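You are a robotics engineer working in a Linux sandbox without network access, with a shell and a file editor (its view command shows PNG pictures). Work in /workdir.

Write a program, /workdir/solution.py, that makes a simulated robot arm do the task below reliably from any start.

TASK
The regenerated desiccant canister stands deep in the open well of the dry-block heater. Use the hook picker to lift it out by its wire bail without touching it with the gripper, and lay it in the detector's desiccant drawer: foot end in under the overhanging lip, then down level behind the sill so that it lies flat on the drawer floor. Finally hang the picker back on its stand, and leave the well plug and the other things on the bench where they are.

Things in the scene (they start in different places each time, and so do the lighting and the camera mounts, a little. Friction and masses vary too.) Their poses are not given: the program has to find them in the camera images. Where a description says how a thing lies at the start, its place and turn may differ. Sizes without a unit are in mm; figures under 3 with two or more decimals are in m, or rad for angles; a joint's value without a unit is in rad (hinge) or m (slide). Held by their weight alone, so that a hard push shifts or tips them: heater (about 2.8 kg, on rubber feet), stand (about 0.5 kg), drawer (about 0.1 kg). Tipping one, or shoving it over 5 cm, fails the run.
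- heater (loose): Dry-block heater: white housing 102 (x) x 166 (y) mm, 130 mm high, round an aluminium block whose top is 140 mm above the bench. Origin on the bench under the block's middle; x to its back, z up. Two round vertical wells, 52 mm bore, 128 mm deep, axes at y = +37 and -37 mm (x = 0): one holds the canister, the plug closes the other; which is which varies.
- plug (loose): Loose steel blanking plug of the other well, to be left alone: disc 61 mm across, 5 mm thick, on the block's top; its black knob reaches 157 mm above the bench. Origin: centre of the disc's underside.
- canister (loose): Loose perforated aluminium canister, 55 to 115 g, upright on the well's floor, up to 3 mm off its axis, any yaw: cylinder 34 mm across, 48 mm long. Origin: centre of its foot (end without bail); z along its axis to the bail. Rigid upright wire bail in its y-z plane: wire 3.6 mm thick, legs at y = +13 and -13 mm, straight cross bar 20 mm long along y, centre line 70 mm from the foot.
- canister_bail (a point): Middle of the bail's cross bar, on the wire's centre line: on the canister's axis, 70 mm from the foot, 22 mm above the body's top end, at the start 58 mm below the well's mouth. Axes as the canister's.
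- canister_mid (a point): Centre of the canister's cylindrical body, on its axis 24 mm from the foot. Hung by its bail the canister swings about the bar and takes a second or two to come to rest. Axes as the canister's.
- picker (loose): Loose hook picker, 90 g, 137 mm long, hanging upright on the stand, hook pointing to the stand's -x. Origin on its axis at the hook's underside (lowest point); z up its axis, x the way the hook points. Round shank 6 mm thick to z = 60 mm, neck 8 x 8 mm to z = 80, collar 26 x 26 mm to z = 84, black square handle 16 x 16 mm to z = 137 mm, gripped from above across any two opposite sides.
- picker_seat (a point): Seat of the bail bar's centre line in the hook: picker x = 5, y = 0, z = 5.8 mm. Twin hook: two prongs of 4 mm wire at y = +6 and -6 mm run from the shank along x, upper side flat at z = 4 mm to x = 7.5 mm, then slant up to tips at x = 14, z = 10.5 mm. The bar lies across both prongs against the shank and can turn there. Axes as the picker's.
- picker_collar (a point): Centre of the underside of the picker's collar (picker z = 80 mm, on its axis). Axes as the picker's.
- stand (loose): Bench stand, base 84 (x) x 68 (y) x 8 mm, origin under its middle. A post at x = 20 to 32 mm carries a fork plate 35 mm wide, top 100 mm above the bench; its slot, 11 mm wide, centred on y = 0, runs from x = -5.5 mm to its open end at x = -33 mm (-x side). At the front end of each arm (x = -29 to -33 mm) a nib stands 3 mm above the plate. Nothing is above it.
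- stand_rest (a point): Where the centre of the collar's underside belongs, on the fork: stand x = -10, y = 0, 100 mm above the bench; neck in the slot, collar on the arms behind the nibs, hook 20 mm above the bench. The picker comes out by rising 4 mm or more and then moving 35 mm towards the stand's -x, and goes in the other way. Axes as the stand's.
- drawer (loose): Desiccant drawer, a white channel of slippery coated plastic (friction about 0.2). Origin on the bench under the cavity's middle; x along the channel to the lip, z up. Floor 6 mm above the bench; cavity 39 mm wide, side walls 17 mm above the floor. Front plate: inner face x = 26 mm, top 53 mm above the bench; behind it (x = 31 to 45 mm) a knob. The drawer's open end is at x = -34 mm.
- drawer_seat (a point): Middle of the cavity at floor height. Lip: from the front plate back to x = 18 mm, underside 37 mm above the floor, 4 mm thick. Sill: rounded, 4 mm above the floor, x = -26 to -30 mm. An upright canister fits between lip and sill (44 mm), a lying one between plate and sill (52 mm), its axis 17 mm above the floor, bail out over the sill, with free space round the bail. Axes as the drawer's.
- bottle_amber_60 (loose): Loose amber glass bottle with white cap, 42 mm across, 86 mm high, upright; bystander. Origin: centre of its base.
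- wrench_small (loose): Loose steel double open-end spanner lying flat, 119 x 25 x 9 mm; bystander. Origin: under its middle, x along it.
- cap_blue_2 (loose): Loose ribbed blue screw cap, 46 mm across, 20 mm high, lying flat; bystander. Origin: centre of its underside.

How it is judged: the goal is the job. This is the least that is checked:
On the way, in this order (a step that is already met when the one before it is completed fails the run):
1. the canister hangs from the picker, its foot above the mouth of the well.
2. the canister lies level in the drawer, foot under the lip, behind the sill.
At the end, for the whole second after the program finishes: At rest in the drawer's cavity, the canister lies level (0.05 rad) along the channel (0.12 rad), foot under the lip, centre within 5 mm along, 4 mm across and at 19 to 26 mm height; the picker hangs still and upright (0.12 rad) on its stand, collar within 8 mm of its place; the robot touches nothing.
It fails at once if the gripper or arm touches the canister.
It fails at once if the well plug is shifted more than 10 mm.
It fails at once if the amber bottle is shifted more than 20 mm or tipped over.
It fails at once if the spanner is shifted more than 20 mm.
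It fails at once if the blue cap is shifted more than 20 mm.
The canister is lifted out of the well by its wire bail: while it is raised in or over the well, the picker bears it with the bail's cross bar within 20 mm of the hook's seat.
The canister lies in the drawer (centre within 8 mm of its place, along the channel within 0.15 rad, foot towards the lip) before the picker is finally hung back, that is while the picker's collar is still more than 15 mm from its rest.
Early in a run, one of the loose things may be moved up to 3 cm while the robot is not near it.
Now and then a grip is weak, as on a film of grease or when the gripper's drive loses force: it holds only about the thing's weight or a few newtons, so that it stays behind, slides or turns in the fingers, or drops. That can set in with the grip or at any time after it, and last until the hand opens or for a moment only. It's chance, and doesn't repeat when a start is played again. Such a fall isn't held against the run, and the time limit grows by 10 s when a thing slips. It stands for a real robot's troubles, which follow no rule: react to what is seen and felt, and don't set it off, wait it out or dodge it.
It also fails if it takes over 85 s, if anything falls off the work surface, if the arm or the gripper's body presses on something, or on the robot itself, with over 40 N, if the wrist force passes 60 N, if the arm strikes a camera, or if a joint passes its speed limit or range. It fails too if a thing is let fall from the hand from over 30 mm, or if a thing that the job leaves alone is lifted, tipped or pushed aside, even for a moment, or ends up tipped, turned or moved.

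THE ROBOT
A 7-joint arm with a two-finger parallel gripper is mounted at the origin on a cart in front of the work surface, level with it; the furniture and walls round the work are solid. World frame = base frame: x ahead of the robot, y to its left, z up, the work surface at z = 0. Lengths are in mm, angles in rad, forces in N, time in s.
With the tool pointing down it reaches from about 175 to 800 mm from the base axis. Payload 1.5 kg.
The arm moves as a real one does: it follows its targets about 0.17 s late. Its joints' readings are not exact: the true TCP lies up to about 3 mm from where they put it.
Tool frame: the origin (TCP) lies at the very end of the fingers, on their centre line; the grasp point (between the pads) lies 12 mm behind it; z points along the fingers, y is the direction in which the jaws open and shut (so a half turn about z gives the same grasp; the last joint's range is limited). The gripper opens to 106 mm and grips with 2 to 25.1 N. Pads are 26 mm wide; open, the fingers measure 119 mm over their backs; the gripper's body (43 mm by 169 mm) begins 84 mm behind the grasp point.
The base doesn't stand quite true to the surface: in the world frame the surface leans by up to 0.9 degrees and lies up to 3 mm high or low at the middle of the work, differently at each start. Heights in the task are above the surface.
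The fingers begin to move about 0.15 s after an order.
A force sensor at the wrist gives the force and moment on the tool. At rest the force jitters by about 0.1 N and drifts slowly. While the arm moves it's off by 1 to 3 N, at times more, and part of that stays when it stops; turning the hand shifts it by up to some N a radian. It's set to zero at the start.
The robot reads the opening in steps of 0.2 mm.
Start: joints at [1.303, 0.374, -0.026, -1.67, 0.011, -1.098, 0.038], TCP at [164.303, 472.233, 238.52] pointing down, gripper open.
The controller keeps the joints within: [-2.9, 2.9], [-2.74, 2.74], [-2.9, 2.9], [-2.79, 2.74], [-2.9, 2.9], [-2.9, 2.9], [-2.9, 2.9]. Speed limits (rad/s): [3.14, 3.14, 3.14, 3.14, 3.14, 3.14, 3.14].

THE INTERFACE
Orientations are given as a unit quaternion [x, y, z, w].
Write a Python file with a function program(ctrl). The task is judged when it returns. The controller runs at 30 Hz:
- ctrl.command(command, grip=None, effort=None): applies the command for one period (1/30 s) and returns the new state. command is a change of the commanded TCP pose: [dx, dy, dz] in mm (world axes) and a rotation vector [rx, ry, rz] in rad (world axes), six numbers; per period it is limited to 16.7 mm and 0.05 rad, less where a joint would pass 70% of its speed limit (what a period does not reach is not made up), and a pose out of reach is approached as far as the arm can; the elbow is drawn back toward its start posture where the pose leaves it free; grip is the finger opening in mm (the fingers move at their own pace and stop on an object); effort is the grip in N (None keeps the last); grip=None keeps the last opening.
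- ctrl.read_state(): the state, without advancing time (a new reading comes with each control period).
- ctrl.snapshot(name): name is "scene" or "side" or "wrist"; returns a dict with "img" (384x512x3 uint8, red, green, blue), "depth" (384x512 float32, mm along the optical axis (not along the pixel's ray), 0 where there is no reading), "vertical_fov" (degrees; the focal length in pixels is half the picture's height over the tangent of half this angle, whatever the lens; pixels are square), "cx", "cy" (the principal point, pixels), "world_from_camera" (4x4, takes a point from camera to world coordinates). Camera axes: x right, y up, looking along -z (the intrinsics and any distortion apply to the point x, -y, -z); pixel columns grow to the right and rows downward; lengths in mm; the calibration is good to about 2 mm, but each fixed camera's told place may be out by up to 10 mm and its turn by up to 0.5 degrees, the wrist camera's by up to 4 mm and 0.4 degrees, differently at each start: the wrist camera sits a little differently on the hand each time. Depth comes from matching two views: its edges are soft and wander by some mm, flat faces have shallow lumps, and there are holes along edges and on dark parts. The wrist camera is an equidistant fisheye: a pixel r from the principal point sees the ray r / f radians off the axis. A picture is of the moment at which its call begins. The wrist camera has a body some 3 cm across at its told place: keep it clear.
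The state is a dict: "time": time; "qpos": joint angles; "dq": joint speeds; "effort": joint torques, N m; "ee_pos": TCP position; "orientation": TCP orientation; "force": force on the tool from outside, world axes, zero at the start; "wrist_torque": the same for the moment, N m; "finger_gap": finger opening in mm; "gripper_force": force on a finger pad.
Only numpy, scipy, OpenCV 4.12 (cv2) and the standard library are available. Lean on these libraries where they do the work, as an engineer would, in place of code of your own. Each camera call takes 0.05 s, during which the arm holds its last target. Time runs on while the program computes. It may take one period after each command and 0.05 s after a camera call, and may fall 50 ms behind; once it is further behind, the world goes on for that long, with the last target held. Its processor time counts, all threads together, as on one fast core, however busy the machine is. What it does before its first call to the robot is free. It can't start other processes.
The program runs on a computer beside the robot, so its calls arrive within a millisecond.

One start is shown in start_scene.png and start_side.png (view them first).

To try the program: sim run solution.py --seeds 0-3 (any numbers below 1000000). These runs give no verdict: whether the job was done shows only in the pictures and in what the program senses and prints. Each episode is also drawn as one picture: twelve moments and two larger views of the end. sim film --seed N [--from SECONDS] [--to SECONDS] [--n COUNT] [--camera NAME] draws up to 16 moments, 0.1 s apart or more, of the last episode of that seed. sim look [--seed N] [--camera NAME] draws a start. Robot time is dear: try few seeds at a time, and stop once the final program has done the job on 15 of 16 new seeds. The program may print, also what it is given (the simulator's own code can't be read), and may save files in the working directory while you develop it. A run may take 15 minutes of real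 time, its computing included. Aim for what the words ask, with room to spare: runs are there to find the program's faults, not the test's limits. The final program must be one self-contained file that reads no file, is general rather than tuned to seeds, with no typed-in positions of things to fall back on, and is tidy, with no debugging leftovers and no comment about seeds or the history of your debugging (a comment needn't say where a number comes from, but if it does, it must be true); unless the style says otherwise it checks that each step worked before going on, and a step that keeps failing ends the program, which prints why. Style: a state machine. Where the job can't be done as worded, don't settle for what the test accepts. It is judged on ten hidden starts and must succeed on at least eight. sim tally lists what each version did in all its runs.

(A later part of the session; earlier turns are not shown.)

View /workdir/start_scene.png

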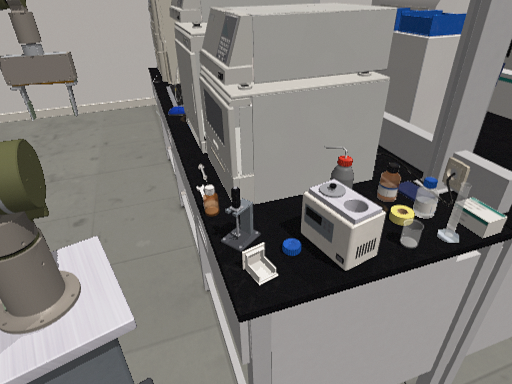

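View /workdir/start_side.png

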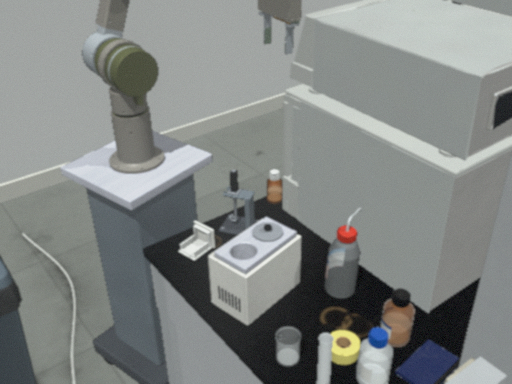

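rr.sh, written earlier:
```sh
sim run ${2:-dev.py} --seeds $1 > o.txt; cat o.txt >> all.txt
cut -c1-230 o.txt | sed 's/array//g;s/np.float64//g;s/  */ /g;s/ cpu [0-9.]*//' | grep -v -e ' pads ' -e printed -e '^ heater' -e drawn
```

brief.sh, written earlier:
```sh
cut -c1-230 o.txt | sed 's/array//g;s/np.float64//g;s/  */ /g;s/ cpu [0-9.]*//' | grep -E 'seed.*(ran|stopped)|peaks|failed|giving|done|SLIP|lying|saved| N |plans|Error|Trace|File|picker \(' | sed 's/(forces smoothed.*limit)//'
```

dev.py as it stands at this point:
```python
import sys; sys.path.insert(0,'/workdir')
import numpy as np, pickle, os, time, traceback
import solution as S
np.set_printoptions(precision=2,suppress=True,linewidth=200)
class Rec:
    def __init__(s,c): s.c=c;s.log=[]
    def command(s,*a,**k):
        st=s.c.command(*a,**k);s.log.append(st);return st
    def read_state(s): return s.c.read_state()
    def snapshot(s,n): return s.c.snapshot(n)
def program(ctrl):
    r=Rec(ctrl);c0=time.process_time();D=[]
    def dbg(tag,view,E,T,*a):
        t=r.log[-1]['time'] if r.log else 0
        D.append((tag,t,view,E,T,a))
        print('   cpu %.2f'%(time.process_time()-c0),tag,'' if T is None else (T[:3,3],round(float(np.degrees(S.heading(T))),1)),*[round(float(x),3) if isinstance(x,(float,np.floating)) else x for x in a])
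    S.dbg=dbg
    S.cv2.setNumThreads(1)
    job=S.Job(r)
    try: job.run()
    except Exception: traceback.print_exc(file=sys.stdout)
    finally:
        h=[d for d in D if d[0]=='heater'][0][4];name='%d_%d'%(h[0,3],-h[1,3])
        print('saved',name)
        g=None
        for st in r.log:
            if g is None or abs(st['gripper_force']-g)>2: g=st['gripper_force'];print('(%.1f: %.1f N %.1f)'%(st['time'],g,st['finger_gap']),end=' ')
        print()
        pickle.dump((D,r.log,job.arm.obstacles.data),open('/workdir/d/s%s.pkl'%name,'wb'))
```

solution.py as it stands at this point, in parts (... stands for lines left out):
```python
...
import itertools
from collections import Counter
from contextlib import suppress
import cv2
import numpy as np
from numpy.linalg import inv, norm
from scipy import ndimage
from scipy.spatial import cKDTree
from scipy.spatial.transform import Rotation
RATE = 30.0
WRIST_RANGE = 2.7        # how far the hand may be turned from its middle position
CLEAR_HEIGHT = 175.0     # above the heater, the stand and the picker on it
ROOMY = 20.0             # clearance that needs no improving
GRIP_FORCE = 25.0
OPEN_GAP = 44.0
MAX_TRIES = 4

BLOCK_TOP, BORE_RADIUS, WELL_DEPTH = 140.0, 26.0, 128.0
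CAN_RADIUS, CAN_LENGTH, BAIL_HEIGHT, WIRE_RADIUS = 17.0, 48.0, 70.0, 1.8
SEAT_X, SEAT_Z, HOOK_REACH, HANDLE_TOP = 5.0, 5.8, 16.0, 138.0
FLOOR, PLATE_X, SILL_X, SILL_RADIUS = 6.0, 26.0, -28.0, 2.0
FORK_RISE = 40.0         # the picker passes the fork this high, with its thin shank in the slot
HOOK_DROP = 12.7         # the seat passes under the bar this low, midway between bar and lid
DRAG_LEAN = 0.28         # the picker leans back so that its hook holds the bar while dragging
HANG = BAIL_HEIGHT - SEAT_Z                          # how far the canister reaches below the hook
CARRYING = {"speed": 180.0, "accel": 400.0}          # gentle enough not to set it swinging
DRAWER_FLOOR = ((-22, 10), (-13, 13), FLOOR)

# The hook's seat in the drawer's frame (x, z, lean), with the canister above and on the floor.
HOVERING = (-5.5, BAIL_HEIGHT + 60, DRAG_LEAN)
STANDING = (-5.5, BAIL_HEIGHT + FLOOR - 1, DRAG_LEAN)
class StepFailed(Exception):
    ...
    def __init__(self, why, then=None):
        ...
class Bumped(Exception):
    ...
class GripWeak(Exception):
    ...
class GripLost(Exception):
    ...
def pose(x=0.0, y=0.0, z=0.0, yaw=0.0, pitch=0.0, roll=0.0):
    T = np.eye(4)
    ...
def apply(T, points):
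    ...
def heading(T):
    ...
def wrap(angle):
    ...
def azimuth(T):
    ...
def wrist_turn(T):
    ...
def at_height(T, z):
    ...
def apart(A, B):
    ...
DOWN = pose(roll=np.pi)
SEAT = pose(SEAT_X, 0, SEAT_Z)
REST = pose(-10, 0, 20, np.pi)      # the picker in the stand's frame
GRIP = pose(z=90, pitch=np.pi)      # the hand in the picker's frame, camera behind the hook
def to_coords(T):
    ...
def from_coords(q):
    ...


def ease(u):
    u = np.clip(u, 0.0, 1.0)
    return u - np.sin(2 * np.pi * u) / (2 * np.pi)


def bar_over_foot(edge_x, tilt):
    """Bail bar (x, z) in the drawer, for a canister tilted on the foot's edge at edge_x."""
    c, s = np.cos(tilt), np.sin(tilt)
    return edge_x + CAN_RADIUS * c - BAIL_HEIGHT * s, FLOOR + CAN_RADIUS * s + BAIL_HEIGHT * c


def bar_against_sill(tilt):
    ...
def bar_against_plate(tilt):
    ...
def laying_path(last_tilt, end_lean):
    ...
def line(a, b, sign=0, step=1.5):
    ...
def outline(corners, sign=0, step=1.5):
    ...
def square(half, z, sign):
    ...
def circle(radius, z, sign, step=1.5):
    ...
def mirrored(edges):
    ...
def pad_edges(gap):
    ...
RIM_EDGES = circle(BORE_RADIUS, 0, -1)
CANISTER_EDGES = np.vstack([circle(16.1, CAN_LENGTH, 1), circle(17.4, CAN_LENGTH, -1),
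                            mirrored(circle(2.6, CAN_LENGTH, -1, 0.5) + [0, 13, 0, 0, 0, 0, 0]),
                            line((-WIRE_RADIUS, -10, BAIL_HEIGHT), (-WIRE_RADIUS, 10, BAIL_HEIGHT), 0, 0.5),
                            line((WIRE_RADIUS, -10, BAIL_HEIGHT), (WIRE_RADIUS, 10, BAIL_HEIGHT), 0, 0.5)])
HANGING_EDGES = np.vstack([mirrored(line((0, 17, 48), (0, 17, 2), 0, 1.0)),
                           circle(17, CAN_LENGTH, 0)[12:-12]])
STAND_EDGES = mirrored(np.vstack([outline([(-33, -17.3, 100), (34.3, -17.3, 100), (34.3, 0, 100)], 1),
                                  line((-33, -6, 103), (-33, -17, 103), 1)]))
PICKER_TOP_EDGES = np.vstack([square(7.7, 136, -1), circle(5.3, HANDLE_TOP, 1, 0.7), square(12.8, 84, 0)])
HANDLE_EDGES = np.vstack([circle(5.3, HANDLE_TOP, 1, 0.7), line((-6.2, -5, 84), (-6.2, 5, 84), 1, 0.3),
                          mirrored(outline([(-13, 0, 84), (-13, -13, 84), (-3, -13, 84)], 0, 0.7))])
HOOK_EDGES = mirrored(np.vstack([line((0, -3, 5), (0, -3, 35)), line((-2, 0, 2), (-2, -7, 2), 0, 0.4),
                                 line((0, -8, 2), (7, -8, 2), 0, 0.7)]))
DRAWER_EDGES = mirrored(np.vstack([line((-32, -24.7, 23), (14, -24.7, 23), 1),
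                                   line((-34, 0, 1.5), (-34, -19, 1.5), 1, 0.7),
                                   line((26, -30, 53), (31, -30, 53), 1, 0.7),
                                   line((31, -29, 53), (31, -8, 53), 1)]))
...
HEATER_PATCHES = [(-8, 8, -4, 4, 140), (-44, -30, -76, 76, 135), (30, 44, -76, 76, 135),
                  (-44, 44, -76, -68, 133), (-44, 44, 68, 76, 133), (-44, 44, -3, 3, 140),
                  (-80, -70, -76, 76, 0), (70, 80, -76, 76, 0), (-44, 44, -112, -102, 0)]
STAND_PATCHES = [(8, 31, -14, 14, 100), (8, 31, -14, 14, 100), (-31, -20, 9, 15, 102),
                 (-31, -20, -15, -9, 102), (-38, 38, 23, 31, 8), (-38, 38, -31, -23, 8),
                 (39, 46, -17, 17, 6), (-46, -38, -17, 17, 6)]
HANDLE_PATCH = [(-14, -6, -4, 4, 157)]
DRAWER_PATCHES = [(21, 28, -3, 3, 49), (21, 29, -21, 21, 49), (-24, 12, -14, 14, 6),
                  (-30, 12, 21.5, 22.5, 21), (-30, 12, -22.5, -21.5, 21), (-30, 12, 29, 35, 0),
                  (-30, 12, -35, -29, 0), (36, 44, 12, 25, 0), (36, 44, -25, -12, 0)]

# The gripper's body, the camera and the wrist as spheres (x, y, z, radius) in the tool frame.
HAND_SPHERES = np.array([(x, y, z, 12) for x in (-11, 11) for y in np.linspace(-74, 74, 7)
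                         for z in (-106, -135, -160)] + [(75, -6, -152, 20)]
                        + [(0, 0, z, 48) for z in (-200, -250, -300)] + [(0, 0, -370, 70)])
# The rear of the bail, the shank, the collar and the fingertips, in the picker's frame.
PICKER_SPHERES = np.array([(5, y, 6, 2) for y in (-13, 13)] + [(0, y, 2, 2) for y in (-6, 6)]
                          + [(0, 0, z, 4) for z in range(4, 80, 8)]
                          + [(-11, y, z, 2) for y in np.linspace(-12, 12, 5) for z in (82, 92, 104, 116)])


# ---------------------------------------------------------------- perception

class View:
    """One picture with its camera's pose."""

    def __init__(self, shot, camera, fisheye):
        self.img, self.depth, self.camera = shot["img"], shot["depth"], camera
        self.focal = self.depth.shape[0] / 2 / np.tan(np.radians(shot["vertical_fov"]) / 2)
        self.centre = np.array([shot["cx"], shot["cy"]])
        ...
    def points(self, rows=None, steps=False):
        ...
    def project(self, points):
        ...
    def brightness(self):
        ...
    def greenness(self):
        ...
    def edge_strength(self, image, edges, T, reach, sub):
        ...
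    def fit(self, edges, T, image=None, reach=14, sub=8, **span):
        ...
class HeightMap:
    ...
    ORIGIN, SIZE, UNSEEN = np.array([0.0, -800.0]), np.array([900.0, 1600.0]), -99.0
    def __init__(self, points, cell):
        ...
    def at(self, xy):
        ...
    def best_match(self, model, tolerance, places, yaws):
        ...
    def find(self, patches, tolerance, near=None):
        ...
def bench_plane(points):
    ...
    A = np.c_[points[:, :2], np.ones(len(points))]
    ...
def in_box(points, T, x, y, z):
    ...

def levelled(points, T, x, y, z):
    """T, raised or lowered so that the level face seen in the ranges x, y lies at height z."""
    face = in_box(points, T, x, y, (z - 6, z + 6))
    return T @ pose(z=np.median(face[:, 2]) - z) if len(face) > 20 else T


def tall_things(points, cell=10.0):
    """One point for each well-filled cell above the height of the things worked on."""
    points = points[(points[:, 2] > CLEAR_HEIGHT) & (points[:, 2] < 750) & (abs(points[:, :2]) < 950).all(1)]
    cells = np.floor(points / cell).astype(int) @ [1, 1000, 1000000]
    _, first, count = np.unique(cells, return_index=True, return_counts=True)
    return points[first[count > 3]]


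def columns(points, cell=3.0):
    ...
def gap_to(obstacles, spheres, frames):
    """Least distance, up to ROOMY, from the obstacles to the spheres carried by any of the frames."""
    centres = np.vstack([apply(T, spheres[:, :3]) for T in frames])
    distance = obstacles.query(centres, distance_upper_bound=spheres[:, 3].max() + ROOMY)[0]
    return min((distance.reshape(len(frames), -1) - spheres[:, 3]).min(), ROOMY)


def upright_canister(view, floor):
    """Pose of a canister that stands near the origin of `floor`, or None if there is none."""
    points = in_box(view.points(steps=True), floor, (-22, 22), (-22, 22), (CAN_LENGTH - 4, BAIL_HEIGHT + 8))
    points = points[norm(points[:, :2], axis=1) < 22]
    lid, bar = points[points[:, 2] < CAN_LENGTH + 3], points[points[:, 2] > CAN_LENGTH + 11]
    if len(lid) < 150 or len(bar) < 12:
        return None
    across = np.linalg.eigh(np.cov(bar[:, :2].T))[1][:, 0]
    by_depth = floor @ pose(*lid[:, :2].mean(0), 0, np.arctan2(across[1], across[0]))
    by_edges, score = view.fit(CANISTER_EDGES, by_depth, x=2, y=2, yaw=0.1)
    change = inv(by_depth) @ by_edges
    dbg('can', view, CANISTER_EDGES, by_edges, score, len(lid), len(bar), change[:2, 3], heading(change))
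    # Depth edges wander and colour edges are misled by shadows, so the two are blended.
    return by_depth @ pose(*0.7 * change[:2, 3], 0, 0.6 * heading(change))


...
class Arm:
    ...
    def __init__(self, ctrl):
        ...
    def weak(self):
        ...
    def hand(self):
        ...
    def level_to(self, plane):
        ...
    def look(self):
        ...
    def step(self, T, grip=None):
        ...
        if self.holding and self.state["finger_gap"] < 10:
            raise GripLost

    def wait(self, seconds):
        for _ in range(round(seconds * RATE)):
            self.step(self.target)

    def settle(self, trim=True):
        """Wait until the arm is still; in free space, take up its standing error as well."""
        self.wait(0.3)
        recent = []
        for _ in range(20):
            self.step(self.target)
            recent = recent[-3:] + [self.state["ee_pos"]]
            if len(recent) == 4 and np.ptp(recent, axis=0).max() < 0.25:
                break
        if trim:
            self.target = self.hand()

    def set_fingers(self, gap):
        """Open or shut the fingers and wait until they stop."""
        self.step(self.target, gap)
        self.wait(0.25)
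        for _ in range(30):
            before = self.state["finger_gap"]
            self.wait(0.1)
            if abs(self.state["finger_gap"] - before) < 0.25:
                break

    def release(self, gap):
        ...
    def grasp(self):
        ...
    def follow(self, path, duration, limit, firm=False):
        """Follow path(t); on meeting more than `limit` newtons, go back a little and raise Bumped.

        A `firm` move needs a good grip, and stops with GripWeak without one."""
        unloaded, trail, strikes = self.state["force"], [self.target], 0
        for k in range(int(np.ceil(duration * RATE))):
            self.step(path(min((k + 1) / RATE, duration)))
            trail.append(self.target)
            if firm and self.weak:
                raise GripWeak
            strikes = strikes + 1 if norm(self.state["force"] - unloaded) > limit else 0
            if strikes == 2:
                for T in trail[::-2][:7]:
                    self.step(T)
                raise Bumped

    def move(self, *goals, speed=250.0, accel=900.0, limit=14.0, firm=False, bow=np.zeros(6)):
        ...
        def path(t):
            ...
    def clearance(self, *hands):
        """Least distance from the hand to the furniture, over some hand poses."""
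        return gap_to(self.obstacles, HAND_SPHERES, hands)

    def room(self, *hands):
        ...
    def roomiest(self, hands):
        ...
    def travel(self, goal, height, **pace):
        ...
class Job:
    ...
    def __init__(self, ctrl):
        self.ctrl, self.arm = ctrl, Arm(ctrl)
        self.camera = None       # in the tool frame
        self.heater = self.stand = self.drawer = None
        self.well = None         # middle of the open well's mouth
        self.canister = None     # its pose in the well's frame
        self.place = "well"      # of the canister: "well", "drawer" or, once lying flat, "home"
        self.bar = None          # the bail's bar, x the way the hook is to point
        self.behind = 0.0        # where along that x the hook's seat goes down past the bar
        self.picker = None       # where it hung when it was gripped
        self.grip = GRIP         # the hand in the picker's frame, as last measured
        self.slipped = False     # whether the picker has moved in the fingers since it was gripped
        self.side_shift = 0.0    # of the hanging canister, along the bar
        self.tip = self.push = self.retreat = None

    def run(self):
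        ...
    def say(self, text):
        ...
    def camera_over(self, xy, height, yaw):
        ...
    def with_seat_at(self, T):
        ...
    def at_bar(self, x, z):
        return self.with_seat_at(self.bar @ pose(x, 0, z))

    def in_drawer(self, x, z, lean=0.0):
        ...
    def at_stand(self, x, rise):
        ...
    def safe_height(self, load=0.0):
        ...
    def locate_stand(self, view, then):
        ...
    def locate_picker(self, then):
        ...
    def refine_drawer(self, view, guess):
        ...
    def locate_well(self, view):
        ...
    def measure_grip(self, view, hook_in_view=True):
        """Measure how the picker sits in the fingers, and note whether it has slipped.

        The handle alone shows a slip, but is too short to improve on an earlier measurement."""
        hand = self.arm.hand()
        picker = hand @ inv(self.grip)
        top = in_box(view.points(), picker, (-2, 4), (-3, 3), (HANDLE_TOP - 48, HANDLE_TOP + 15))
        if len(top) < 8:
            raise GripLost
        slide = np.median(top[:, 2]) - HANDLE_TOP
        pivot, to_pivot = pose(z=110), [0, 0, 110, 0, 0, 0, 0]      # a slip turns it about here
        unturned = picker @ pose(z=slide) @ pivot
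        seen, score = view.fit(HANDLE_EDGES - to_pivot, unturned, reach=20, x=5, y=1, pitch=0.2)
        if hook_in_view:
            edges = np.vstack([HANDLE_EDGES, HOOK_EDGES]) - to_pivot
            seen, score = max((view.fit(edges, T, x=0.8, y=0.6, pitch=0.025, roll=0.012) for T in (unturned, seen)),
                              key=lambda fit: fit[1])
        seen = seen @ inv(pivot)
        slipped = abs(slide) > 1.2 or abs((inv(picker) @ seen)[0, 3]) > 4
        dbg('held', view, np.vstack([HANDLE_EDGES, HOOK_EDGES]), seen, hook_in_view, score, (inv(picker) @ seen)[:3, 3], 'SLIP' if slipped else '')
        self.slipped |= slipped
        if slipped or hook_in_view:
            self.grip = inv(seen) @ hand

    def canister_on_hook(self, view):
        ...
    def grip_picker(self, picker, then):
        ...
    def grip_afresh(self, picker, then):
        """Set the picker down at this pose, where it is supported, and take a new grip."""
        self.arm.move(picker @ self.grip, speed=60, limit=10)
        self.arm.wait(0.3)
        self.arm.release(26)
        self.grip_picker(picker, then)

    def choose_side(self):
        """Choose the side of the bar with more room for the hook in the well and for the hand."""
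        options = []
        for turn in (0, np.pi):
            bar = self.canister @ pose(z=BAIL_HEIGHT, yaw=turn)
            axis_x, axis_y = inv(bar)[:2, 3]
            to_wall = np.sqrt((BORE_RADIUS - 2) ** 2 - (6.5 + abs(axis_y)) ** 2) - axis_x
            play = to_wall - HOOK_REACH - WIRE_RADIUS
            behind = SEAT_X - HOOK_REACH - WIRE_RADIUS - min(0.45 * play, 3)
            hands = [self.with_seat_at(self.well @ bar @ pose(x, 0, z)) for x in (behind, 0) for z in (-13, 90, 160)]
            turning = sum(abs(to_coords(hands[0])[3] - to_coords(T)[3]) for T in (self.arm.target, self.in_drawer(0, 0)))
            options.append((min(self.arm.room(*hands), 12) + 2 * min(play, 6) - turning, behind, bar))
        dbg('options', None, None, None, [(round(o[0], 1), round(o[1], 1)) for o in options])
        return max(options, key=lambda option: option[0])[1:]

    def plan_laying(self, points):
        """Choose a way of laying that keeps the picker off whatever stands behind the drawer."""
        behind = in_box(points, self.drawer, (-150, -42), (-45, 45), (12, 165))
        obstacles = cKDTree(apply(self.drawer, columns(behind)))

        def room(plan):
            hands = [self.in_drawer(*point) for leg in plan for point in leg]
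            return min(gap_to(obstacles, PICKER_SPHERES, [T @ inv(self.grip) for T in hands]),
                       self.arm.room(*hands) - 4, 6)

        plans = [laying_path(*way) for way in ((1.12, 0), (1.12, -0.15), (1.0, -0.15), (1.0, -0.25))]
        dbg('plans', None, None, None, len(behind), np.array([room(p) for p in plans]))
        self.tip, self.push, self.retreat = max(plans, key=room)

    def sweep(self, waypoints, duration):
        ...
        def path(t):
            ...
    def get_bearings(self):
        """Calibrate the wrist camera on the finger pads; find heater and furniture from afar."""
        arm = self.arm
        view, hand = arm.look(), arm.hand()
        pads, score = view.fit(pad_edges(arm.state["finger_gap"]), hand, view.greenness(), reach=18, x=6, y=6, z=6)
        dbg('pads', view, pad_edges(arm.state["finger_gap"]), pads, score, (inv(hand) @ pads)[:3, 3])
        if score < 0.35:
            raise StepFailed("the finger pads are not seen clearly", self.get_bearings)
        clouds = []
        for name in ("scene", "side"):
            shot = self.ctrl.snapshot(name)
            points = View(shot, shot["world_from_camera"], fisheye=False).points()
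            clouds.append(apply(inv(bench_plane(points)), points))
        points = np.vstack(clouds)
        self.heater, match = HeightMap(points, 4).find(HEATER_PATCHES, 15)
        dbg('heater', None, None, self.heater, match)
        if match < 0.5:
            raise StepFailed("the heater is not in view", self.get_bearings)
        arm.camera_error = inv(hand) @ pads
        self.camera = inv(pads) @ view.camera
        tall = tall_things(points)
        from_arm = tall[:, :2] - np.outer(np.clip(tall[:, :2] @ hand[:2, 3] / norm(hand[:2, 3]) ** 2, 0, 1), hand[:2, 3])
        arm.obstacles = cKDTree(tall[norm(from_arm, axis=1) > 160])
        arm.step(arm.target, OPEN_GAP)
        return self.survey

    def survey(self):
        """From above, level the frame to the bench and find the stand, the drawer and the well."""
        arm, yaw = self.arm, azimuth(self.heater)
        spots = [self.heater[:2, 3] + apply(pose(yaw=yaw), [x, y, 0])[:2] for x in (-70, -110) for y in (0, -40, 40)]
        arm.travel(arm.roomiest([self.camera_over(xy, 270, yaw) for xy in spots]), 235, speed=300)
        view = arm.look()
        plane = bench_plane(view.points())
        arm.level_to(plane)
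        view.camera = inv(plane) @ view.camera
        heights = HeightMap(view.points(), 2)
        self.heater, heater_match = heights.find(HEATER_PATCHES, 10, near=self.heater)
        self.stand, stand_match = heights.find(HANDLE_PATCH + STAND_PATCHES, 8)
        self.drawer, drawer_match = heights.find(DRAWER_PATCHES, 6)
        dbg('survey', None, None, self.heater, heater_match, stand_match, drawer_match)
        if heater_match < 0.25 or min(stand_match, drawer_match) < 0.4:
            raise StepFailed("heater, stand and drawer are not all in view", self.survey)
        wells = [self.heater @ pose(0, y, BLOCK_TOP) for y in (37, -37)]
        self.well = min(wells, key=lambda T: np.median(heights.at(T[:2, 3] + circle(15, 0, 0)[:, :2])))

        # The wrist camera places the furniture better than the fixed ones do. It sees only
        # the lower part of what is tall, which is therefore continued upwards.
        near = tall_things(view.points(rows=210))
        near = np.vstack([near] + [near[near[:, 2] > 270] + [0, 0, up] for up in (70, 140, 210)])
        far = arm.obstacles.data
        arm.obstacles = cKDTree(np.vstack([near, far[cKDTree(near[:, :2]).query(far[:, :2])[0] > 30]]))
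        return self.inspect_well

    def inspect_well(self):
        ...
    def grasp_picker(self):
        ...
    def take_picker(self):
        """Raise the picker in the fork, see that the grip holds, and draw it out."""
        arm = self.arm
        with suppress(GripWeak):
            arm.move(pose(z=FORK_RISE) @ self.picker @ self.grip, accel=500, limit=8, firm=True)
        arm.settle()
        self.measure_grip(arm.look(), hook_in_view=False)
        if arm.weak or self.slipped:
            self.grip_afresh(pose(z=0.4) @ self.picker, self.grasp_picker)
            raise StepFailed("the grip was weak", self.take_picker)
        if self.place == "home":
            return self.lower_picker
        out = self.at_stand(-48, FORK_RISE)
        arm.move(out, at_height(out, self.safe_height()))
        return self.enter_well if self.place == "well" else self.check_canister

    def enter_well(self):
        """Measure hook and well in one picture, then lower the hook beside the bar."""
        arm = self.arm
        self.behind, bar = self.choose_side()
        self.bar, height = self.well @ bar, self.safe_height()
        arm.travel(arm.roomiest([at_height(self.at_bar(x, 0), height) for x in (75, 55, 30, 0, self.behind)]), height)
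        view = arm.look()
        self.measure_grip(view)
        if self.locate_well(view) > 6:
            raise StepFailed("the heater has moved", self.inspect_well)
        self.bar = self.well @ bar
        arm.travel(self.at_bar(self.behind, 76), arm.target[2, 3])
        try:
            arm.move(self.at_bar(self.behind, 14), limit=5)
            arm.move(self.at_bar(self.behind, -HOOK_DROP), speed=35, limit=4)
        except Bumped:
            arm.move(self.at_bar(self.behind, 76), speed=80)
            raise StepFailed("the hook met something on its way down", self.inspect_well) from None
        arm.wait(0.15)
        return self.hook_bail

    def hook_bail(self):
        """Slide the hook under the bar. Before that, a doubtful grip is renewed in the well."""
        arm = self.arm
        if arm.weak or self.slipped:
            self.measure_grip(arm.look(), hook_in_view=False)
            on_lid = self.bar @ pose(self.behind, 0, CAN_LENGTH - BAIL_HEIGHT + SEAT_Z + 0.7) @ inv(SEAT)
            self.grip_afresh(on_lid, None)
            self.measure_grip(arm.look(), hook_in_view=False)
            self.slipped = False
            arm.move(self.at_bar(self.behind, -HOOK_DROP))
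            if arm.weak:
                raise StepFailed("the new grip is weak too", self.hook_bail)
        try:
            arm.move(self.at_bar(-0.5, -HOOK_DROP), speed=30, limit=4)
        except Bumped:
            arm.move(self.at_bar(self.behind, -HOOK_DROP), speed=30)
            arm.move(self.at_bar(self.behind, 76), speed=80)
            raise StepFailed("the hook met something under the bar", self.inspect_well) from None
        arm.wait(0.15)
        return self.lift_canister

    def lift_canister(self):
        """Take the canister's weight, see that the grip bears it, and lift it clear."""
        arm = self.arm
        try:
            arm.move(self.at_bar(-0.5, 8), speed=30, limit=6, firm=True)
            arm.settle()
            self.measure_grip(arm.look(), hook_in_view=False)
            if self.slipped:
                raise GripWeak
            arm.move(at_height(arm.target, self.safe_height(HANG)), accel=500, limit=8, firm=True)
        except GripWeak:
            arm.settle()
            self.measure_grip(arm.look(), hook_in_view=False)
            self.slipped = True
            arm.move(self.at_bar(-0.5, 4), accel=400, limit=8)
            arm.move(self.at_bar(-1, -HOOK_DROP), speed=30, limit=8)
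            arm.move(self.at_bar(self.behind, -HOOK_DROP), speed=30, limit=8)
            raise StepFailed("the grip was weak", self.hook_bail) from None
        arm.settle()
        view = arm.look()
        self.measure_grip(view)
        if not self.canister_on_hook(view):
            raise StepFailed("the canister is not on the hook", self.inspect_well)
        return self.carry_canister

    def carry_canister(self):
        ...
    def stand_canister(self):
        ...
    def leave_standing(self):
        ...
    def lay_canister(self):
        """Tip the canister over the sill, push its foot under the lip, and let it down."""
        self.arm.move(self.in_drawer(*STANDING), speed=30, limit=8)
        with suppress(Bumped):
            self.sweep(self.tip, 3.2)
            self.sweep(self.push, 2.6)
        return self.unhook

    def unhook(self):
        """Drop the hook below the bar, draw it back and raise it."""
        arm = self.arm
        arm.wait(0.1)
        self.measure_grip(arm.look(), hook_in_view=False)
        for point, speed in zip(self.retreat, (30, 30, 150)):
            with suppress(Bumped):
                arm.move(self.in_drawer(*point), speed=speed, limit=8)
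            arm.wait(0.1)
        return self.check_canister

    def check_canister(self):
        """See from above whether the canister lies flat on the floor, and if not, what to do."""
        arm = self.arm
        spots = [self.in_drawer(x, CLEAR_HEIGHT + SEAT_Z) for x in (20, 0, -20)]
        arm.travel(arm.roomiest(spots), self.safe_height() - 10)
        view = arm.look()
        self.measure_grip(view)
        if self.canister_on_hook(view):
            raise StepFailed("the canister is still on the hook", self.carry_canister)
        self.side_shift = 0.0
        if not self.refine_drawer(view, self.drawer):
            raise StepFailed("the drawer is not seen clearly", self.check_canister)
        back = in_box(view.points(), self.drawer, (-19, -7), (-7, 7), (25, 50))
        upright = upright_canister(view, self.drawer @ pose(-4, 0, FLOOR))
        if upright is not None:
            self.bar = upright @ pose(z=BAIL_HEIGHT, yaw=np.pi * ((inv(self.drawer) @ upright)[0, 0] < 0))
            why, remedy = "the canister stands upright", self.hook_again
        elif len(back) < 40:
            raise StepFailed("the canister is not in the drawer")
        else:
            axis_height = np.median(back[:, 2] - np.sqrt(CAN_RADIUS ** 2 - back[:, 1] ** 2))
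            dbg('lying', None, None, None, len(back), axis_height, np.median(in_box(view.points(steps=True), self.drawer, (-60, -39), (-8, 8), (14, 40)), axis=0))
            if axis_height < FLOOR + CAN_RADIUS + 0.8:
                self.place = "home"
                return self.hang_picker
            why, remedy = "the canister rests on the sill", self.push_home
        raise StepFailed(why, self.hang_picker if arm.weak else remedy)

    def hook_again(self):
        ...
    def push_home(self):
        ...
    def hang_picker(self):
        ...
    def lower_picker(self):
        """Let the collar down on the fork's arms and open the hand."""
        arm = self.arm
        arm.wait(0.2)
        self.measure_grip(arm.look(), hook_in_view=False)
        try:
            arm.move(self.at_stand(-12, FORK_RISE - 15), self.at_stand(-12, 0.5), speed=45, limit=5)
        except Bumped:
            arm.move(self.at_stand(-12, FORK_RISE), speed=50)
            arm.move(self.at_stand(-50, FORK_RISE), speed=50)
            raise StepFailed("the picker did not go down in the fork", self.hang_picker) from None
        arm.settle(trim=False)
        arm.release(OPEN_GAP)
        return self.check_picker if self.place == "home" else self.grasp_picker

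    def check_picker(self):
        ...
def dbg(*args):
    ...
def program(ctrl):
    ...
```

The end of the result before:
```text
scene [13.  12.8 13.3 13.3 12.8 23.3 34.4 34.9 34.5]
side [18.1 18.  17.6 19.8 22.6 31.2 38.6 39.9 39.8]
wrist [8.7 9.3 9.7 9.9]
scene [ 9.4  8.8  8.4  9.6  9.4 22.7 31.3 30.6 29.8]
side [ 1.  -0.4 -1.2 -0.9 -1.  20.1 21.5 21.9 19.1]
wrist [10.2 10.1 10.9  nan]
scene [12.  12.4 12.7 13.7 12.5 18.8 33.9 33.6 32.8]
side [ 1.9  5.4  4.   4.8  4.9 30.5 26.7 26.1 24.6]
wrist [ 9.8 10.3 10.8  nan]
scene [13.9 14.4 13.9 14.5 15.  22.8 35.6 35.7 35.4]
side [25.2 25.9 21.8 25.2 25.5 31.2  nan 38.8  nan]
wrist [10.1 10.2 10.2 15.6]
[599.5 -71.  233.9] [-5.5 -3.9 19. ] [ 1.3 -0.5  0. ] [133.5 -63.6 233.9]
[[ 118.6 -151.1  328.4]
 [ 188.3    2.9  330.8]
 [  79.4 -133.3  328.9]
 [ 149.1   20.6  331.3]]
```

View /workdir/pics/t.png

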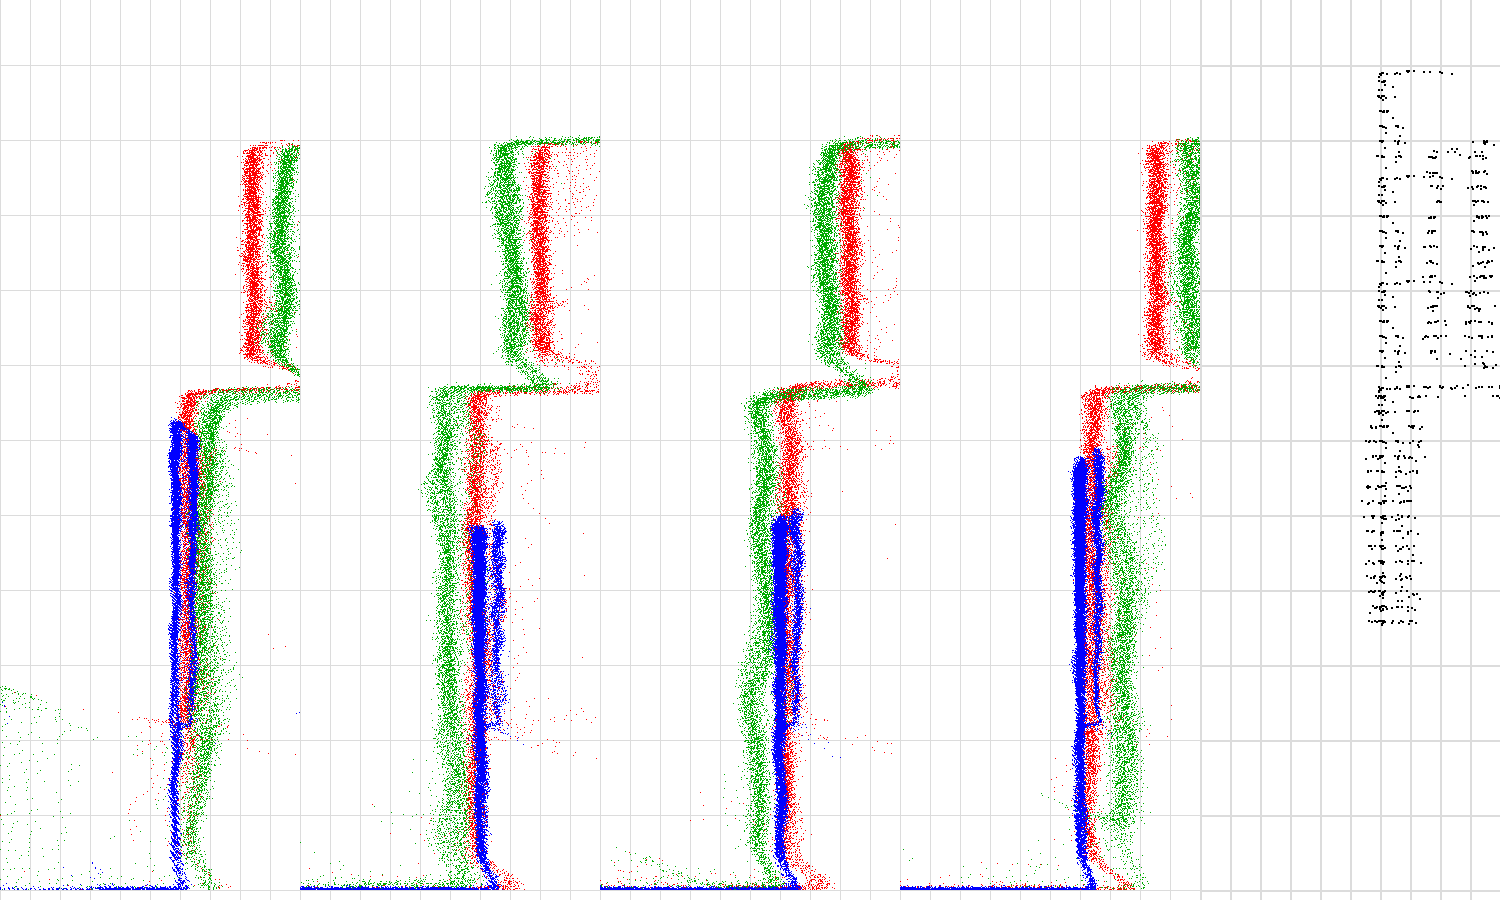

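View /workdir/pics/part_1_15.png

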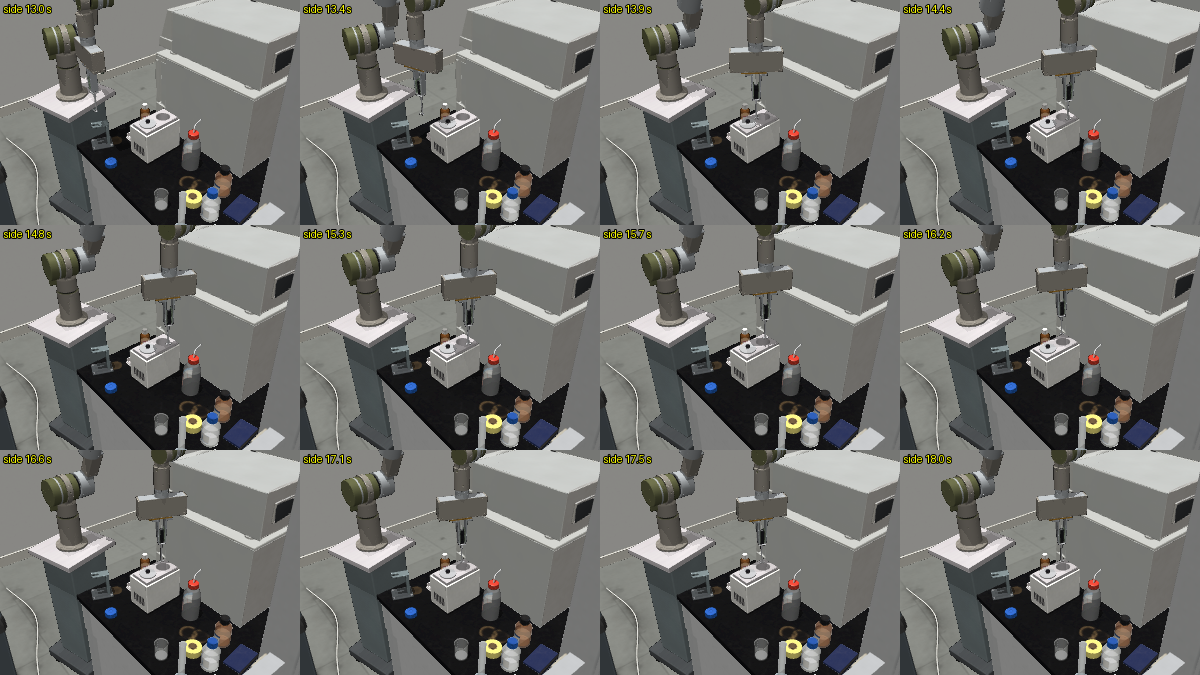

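```bash
cd /workdir; python3 - <<'E'
s=open('solution.py').read()
def rep(a,b,n=1):
    global s
    assert s.count(a)==n,(a,s.count(a))
    s=s.replace(a,b)
def between(a,b,new):
    global s
    i=s.index(a);j=s.index(b,i);s=s[:i]+new+s[j:]
between("# The gripper's body, the camera","\n\n# ---------------------------------------------------------------- perception",'''# Solid models: rounded boxes (centre, half sizes, radius).
HAND_BOXES = [((0, 0, -133), (21.5, 84.5, 37), 0),      # gripper's body
              ((48, -6, -152), (27, 0, 0), 18),         # camera
              ((0, 0, -260), (0, 0, 70), 48),           # wrist
              ((0, 0, -390), (0, 0, 0), 70)]
PICKER_BOXES = [((5, 0, 6), (0, 13, 0), 2),             # the bail's bar in the seat
                ((6, 0, 2), (6, 6, 0), 2),              # hook
                ((0, 0, 42), (0, 0, 38), 4),            # shank and neck
                ((0, 0, 110), (13, 14, 30), 0)]         # collar and fingertips
''')
between("def tall_things","def upright_canister",'''def thinned(points, cell):
    """The mean point of each cell that holds several points."""
    keys = np.floor(points / cell).astype(int) @ [1, 1000, 1000000]
    _, index, count = np.unique(keys, return_inverse=True, return_counts=True)
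    sums = np.array([np.bincount(index, weights=column, minlength=len(count)) for column in points.T]).T
    return (sums / count[:, None])[count > 3]


def tall_things(points):
    return thinned(points[(points[:, 2] > CLEAR_HEIGHT) & (abs(points) < 900).all(1)], 10)


def beyond(cloud, reference):
    """The part of a cloud that the reference does not cover, after shifting it to match."""
    if len(reference) < 20 or len(cloud) < 20:
        return cloud
    tree, shift = cKDTree(cloud), np.zeros(3)
    for _ in range(6):
        distance, index = tree.query(reference - shift, k=8)
        matched = distance[:, 0] < 25
        if matched.any():
            shift[:2] += (reference - shift - cloud[index].mean(1))[matched, :2].mean(0)
    cloud = cloud + shift
    return cloud[cKDTree(reference).query(cloud)[0] > 18]


def columns(points):
    """A thinned copy of the points, continued down to the bench."""
    tops = thinned(points, 5)
    return np.vstack([tops[tops[:, 2] > down] - [0, 0, down] for down in range(0, 170, 10)])


def gap_to(obstacles, boxes, frames):
    """Least distance, up to ROOMY, from the points to the boxes in any of the frames; negative inside."""
    gap = ROOMY
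    for T in frames:
        near = obstacles[(abs(obstacles[:, :2] - T[:2, 3]) < 200).all(1)]
        local = (near - T[:3, 3]) @ T[:3, :3]
        for centre, half, radius in boxes:
            out = abs(local - centre) - half
            out = out[(out < radius + ROOMY).all(1)]
            gap = np.min(norm(np.maximum(out, 0), axis=1) + np.minimum(out.max(1), 0) - radius, initial=gap)
    return gap


''')
rep("HAND_SPHERES","HAND_BOXES");rep("PICKER_SPHERES","PICKER_BOXES")
rep("cKDTree(apply(self.drawer, columns(behind)))","apply(self.drawer, columns(behind))")
rep("hands = [self.in_drawer(*point) for leg in plan for point in leg]","hands = [self.in_drawer(*point) for point in plan[0][::2] + plan[1] + plan[2]]")
between("        tall = tall_things(points)\n","        arm.step(arm.target, OPEN_GAP)",'''        along_arm = hand[:2, 3] / norm(hand[:2, 3])
        self.furniture = []
        for tall in map(tall_things, clouds):
            on_arm = np.outer(np.clip(tall[:, :2] @ along_arm, 0, norm(hand[:2, 3])), along_arm)
            self.furniture.append(tall[norm(tall[:, :2] - on_arm, axis=1) > 160])
        arm.obstacles = np.vstack(self.furniture)
''')
rep("""        points = np.vstack(clouds)
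        self.heater, match = HeightMap(points, 4)""","""        self.heater, match = HeightMap(np.vstack(clouds), 4)""")
between("        # The wrist camera places","        return self.inspect_well",'''        # The wrist camera places the furniture better than the fixed ones do, but sees less
        # of it. The lower rows of its picture show the gripper.
        near = tall_things(view.points(rows=210))
        arm.obstacles = np.vstack([near] + [beyond(cloud, near) for cloud in self.furniture])
''')
rep("""        self.heater = self.stand = self.drawer = None
""","""        self.furniture = []      # tall things as each fixed camera sees them
        self.heater = self.stand = self.drawer = None
""")
rep("""                    self.step(T)
                raise Bumped""","""                    self.step(T)
                self.wait(0.3)
                raise Bumped""")
# leaning in the well
rep("""        self.picker = None       # where""","""        self.roll = 0.0          # sideways lean of the picker in the well, away from the furniture
        self.picker = None       # where""")
rep("""        return self.with_seat_at(self.bar @ pose(x, 0, z))
""","""        return self.with_seat_at(self.bar @ beside_bar(x, z, self.roll))

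    def under_bar(self, x):
        \"\"\"As at_bar, with the hook low enough to pass; a leaning picker's collar is kept off the block.\"\"\"
        return self.at_bar(x, 12 * abs(self.roll) - HOOK_DROP)
""")
rep('''def bar_over_foot(''','''def beside_bar(x, z, roll):
    """The hook's seat in the bar's frame. A sideways lean comes with a forward one, which
    keeps the picker's neck inside the mouth of the well."""
    return pose(x, 0, z, pitch=0.7 * abs(roll), roll=roll)


def bar_over_foot(''')
rep("HOOK_DROP = 12.7 ","HOOK_DROP = 11.5 ")
s=s.replace("self.at_bar(self.behind, -HOOK_DROP)","self.under_bar(self.behind)").replace("self.at_bar(-0.5, -HOOK_DROP)","self.under_bar(-0.5)").replace("self.at_bar(-1, -HOOK_DROP)","self.under_bar(-1)")
between("    def choose_side","    def plan_laying",'''    def plan_hooking(self):
        """Choose the side of the bar, and a lean, that leave room for the hook and for the hand."""
        options = []
        for turn, roll in itertools.product((0, np.pi), (0, 0.06, -0.06, 0.11, -0.11, 0.16, -0.16)):
            bar = self.canister @ pose(z=BAIL_HEIGHT, yaw=turn)
            axis_x, axis_y = inv(bar)[:2, 3]
            to_wall = np.sqrt((BORE_RADIUS - 2) ** 2 - (6.5 + abs(axis_y)) ** 2) - axis_x
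            play = to_wall - HOOK_REACH - WIRE_RADIUS
            behind = SEAT_X - HOOK_REACH - WIRE_RADIUS - min(0.45 * play, 3)
            hands = [self.with_seat_at(self.well @ bar @ beside_bar(x, z, roll))
                     for x in (behind, 0) for z in (-12, 50, 110, 160)]
            room = self.arm.room(*hands)
            turning = sum(abs(to_coords(hands[0])[3] - to_coords(T)[3]) for T in (self.arm.target, self.in_drawer(0, 0)))
            merit = 2 * min(room, 8) + 2 * min(play, 6) - turning - 50 * abs(roll)
            options.append((merit, room, behind, roll, bar))
        dbg('options', None, None, None, np.array([o[1] for o in options]), max(options, key=lambda option: option[0])[1:4])
        _, room, self.behind, self.roll, bar = max(options, key=lambda option: option[0])
        if room < 0:
            raise StepFailed("the well is too close to the furniture for the hand")
        return bar

''')
rep("self.behind, bar = self.choose_side()","bar = self.plan_hooking()")
rep("""            on_lid = self.bar @ pose(self.behind, 0, CAN_LENGTH - BAIL_HEIGHT + SEAT_Z + 0.7) @ inv(SEAT)
            self.grip_afresh(on_lid, None)
""","""            resting = pose(z=15 * abs(self.roll) - 3.8) @ self.under_bar(self.behind) @ inv(self.grip)
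            self.grip_afresh(resting, None)
""")
rep("""            why, remedy = "the canister stands upright", self.hook_again""","""            self.roll = 0.0
            why, remedy = "the canister stands upright", self.hook_again""")
rep("""        slipped = abs(slide) > 1.2 or abs((inv(picker) @ seen)[0, 3]) > 4
""","""        slipped = abs(slide) > (3 if self.grip is GRIP else 1.2) or abs((inv(picker) @ seen)[0, 3]) > 4.5
""")
rep("""        if slipped or hook_in_view:
            self.grip = inv(seen) @ hand
""","""        self.grip = inv(seen if slipped or hook_in_view else picker @ pose(z=slide)) @ hand
""")
rep("""            arm.move(self.at_stand(-12, FORK_RISE - 15), self.at_stand(-12, 0.5), speed=45, limit=5)
""","""            arm.move(self.at_stand(-12, FORK_RISE - 15), self.at_stand(-12, 3.5), speed=45, limit=5)
""")
rep("""        arm.settle(trim=False)
        arm.release""","""        with suppress(Bumped):
            arm.move(self.at_stand(-12, 0.8), speed=10, limit=3)
        arm.wait(0.3)
        arm.release""")
between("    def settle(self, trim=True)","    def set_fingers",'''    def settle(self):
        """Wait until the arm is still, and take up its standing error."""
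        self.wait(0.3)
        recent = []
        for _ in range(20):
            self.step(self.target)
            recent = recent[-3:] + [self.state["ee_pos"]]
            if len(recent) == 4 and np.ptp(recent, axis=0).max() < 0.25:
                break
        self.target = self.hand()

''')
rep("pose(z=0.4) @ self.picker","pose(z=0.8) @ self.picker")
open('solution.py','w').write(s)
s=open('dev.py').read().replace("job.arm.obstacles.data","job.arm.obstacles");open('dev.py','w').write(s)
E
sed -i "s/|plans|/|plans|options|/" brief.sh; bash rr.sh 13-15 >/dev/null; bash brief.sh;  awk '/^seed 15: /,/saved/' o.txt | cut -c1-200
```

```text
seed 13: ran (51.15 s, 1.58 s of it while the program computed)
 peaks : {'wrist_N': 2.1, 'joint_speed': 0.53}
 picker (([ 393.04, -231.86, 19.33]), -162.7) 0.73 [-10.07 -0.06 20. ] 0.001
 options [20. 20. 20. 20. 20. 20. 20. 20. 20. 20. 20. 20. 20. 20.] ((20.0), (-15.484165955681), 0)
 plans 1055 [-0.82 -1.21 -0.22 -0.29]
 lying 97 22.809 [-43.72 -0.2 18.45]
 picker (([ 391.68, -233.53, 19.27]), -162.0) 0.727 [-11.86 -1.14 20. ] 0.006
 49.8 s done: the canister lies in the drawer and the picker hangs on its stand
 saved 604_136
 (0.3: 0.0 N 106.0) (9.4: 25.0 N 15.8) (47.7: 0.0 N 16.7) 
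seed 14: ran (55.25 s, 1.28 s of it while the program computed)
 peaks : {'wrist_N': 2.04, 'joint_speed': 0.44}
 picker (([425.9 , -84.58, 19.24]), -114.1) 0.648 [-9.68 -0.14 20. ] -0.001
 options [20. 20. 20. 20. 20. 20. 20. 20. 20. 20. 20. 20. 20. 20.] ((20.0), -15.8, 0)
 plans 0 [6 6 6 6]
 lying 102 22.478 [-44.6 -1.93 15.96]
 picker (([424.26, -86.63, 19.17]), -114.8) 0.674 [-12.21 0.42 20. ] -0.01
 53.8 s done: the canister lies in the drawer and the picker hangs on its stand
 saved 600_216
 (0.3: 0.0 N 106.0) (10.2: 25.0 N 15.8) (51.6: 0.0 N 16.7) 
seed 15: ran (58.63 s, 1.42 s of it while the program computed)
 peaks : {'wrist_N': 2.07, 'joint_speed': 0.53}
 picker (([ 398.49, -217.74, 19.81]), -128.6) 0.772 [-9.66 0.27 20. ] -0.004
 12.3 s take_picker failed: the grip was weak
 options [ -6.01 -17.04 -0.68 -21.31 1.96 -30.19 10.01 -13.87 -1.88 -19.39 5.44 -21.18 16.51 -21.44] ((16.511322874380983), (-15.468616968661097), 0.16)
 plans 553 [6. 6. 6. 3.]
 lying 99 21.727 [-42.9 1.37 15.7 ]
 picker (([ 396.51, -221.13, 19.82]), -128.3) 0.755 [-13.53 -0.15 20. ] -0.001
 57.2 s done: the canister lies in the drawer and the picker hangs on its stand
 saved 594_120
 (0.3: 0.0 N 106.0) (9.8: 25.0 N 15.8) (9.9: 14.1 N 16.0) (10.0: 4.7 N 16.0) (11.1: 0.0 N 16.7) (12.2: 19.8 N 15.8) (12.2: 25.0 N 15.8) (55.0: 0.0 N 16.7) 
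seed 15: ran (58.63 s, 1.42 s of it while the program computed)
  peaks (forces smoothed over 0.04 s; joint_speed as a share of its limit): {'wrist_N': 2.07, 'joint_speed': 0.53}
  printed:
      0.0 s  get_bearings
       cpu 0.45 pads (array([159.17, 471.4 , 234.91]), 70.8) 0.614 [ 1.2  -3.68 -2.29]
       cpu 3.15 heater (array([ 594., -120.,    0.]), -14.0) 0.937
      0.3 s  survey
       cpu 4.04 survey (array([ 600., -109.,    0.]), -18.0) 0.554 0.755 0.886
      3.1 s  inspect_well
       cpu 4.42 well (array([610.47, -77.45, 140.24]), -18.0) 2.0 0.634 [ 0.21 -3.76  0.24] [ 1.06 -2.08  0.  ]
       cpu 4.48 can (array([610.77, -78.81,  12.24]), 142.5) 0.382 761 141 [-0.61 -0.23] 0.075
      5.3 s  grasp_picker
       cpu 4.66 stand (array([ 404.69, -210.32,   -0.19]), 51.7) 0.768 0.657 [-2.87 -1.86 -0.19]
       cpu 4.68 picker (array([ 398.49, -217.74,   19.81]), -128.6) 0.772 [-9.66  0.27 20.  ] -0.004
      9.9 s  take_picker
       cpu 4.84 held (array([ 399.5 , -216.79,   20.15]), -128.6) False 0.621 [-1.33  0.07 -0.2 ] 
     12.3 s  take_picker failed: the grip was weak
     12.3 s  take_picker
       cpu 5.21 held (array([ 399.46, -216.14,   58.35]), -128.6) False 0.621 [-1.92 -0.   -0.93] 
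     14.8 s  enter_well
       cpu 5.34 options  [ -6.01 -17.04  -0.68 -21.31   1.96 -30.19  10.01 -13.87  -1.88 -19.39   5.44 -21.18  16.51 -21.44] (np.float64(16.511322874380983), np.float64(-15.468616968661097), 0.16)
       cpu 6.15 held (array([ 664.45, -122.17,  176.77]), -39.3) True 0.636 [-0.31 -0.53 -0.17] 
       cpu 6.21 well (array([612.2 , -78.31, 140.35]), -18.0) 2.0 0.756 [ 1.91 -0.28  0.12] [-0.61  1.    0.  ]
     21.2 s  hook_bail
     21.8 s  lift_canister
       cpu 6.47 held (array([607.9 , -74.55,  86.05]), -39.2) False 0.62 [-1.24 -0.    0.27] 
       cpu 6.72 held (array([609.18, -74.63, 240.83]), -39.2) True 0.628 [-0.13  0.53 -0.24] 
       cpu 6.76 hang (array([611.37, -74.23, 175.97]), -39.2) 391 [-7.47 -0.33 47.63] 0.402 [-4.17  2.64  0.  ]
     24.7 s  carry_canister
       cpu 7.09 match (array([493.82, -92.72,   0.  ]), 68.0) 0.596 31.963
       cpu 7.12 drawer (array([492.81, -95.64,  -0.49]), 71.1) 0.719 [-3.09 -0.16  0.  ]
       cpu 7.20 plans  553 [6. 6. 6. 3.]
     34.2 s  stand_canister
       cpu 7.74 held (array([ 492.43, -104.73,  122.57]), 71.1) True 0.621 [-0.02  0.11  0.22] 
       cpu 7.77 hang (array([ 495.12, -102.39,   59.53]), 71.1) 668 [-5.64 -1.67 47.82] 0.648 [-0.11 -1.77  0.  ]
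       cpu 7.83 drawer (array([491.5 , -96.09,  -0.61]), 71.2) 0.78 [-0.85  1.09  0.  ]
       cpu 8.05 held (array([ 487.27, -103.59,   67.7 ]), 71.2) True 0.602 [ 0.09 -0.   -0.07] 
       cpu 8.08 hang (array([ 490.49, -101.03,    4.65]), 71.2) 678 [-5.62 -1.7  48.35] 0.657 [ 0.25 -2.23  0.  ]
     36.3 s  lay_canister
     42.3 s  unhook
       cpu 8.39 held (array([ 473.29, -143.2 ,   17.08]), 71.2) False 0.653 [-0.95 -0.22  0.07] 
     44.3 s  check_canister
       cpu 8.82 held (array([493.76, -81.39, 174.95]), 71.2) True 0.68 [-0.41  0.43  0.04] 
       cpu 8.87 drawer (array([491.76, -94.57,  -0.61]), 70.9) 0.817 [1.53 0.25 0.  ]
       cpu 8.97 lying  99 21.727 [-42.9    1.37  15.7 ]
     46.2 s  hang_picker
       cpu 9.48 held (array([ 368.63, -254.11,  119.15]), -128.4) True 0.621 [-1.5  -0.3   0.07] 
       cpu 9.54 stand (array([ 404.83, -210.23,   -0.06]), 51.6) 0.858 0.682 [ 0.15 -0.05  0.13]
     53.3 s  lower_picker
       cpu 9.78 held (array([ 397.61, -220.47,   60.12]), -128.4) False 0.624 [ 0.   -0.07 -0.17] 
     55.5 s  check_picker
       cpu 10.08 stand (array([ 404.76, -210.41,   -0.18]), 51.8) 0.753 0.659 [-0.18 -0.06 -0.12]
       cpu 10.11 picker (array([ 396.51, -221.13,   19.82]), -128.3) 0.755 [-13.53  -0.15  20.  ] -0.001
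     57.2 s  done: the canister lies in the drawer and the picker hangs on its stand
    saved 594_120
```

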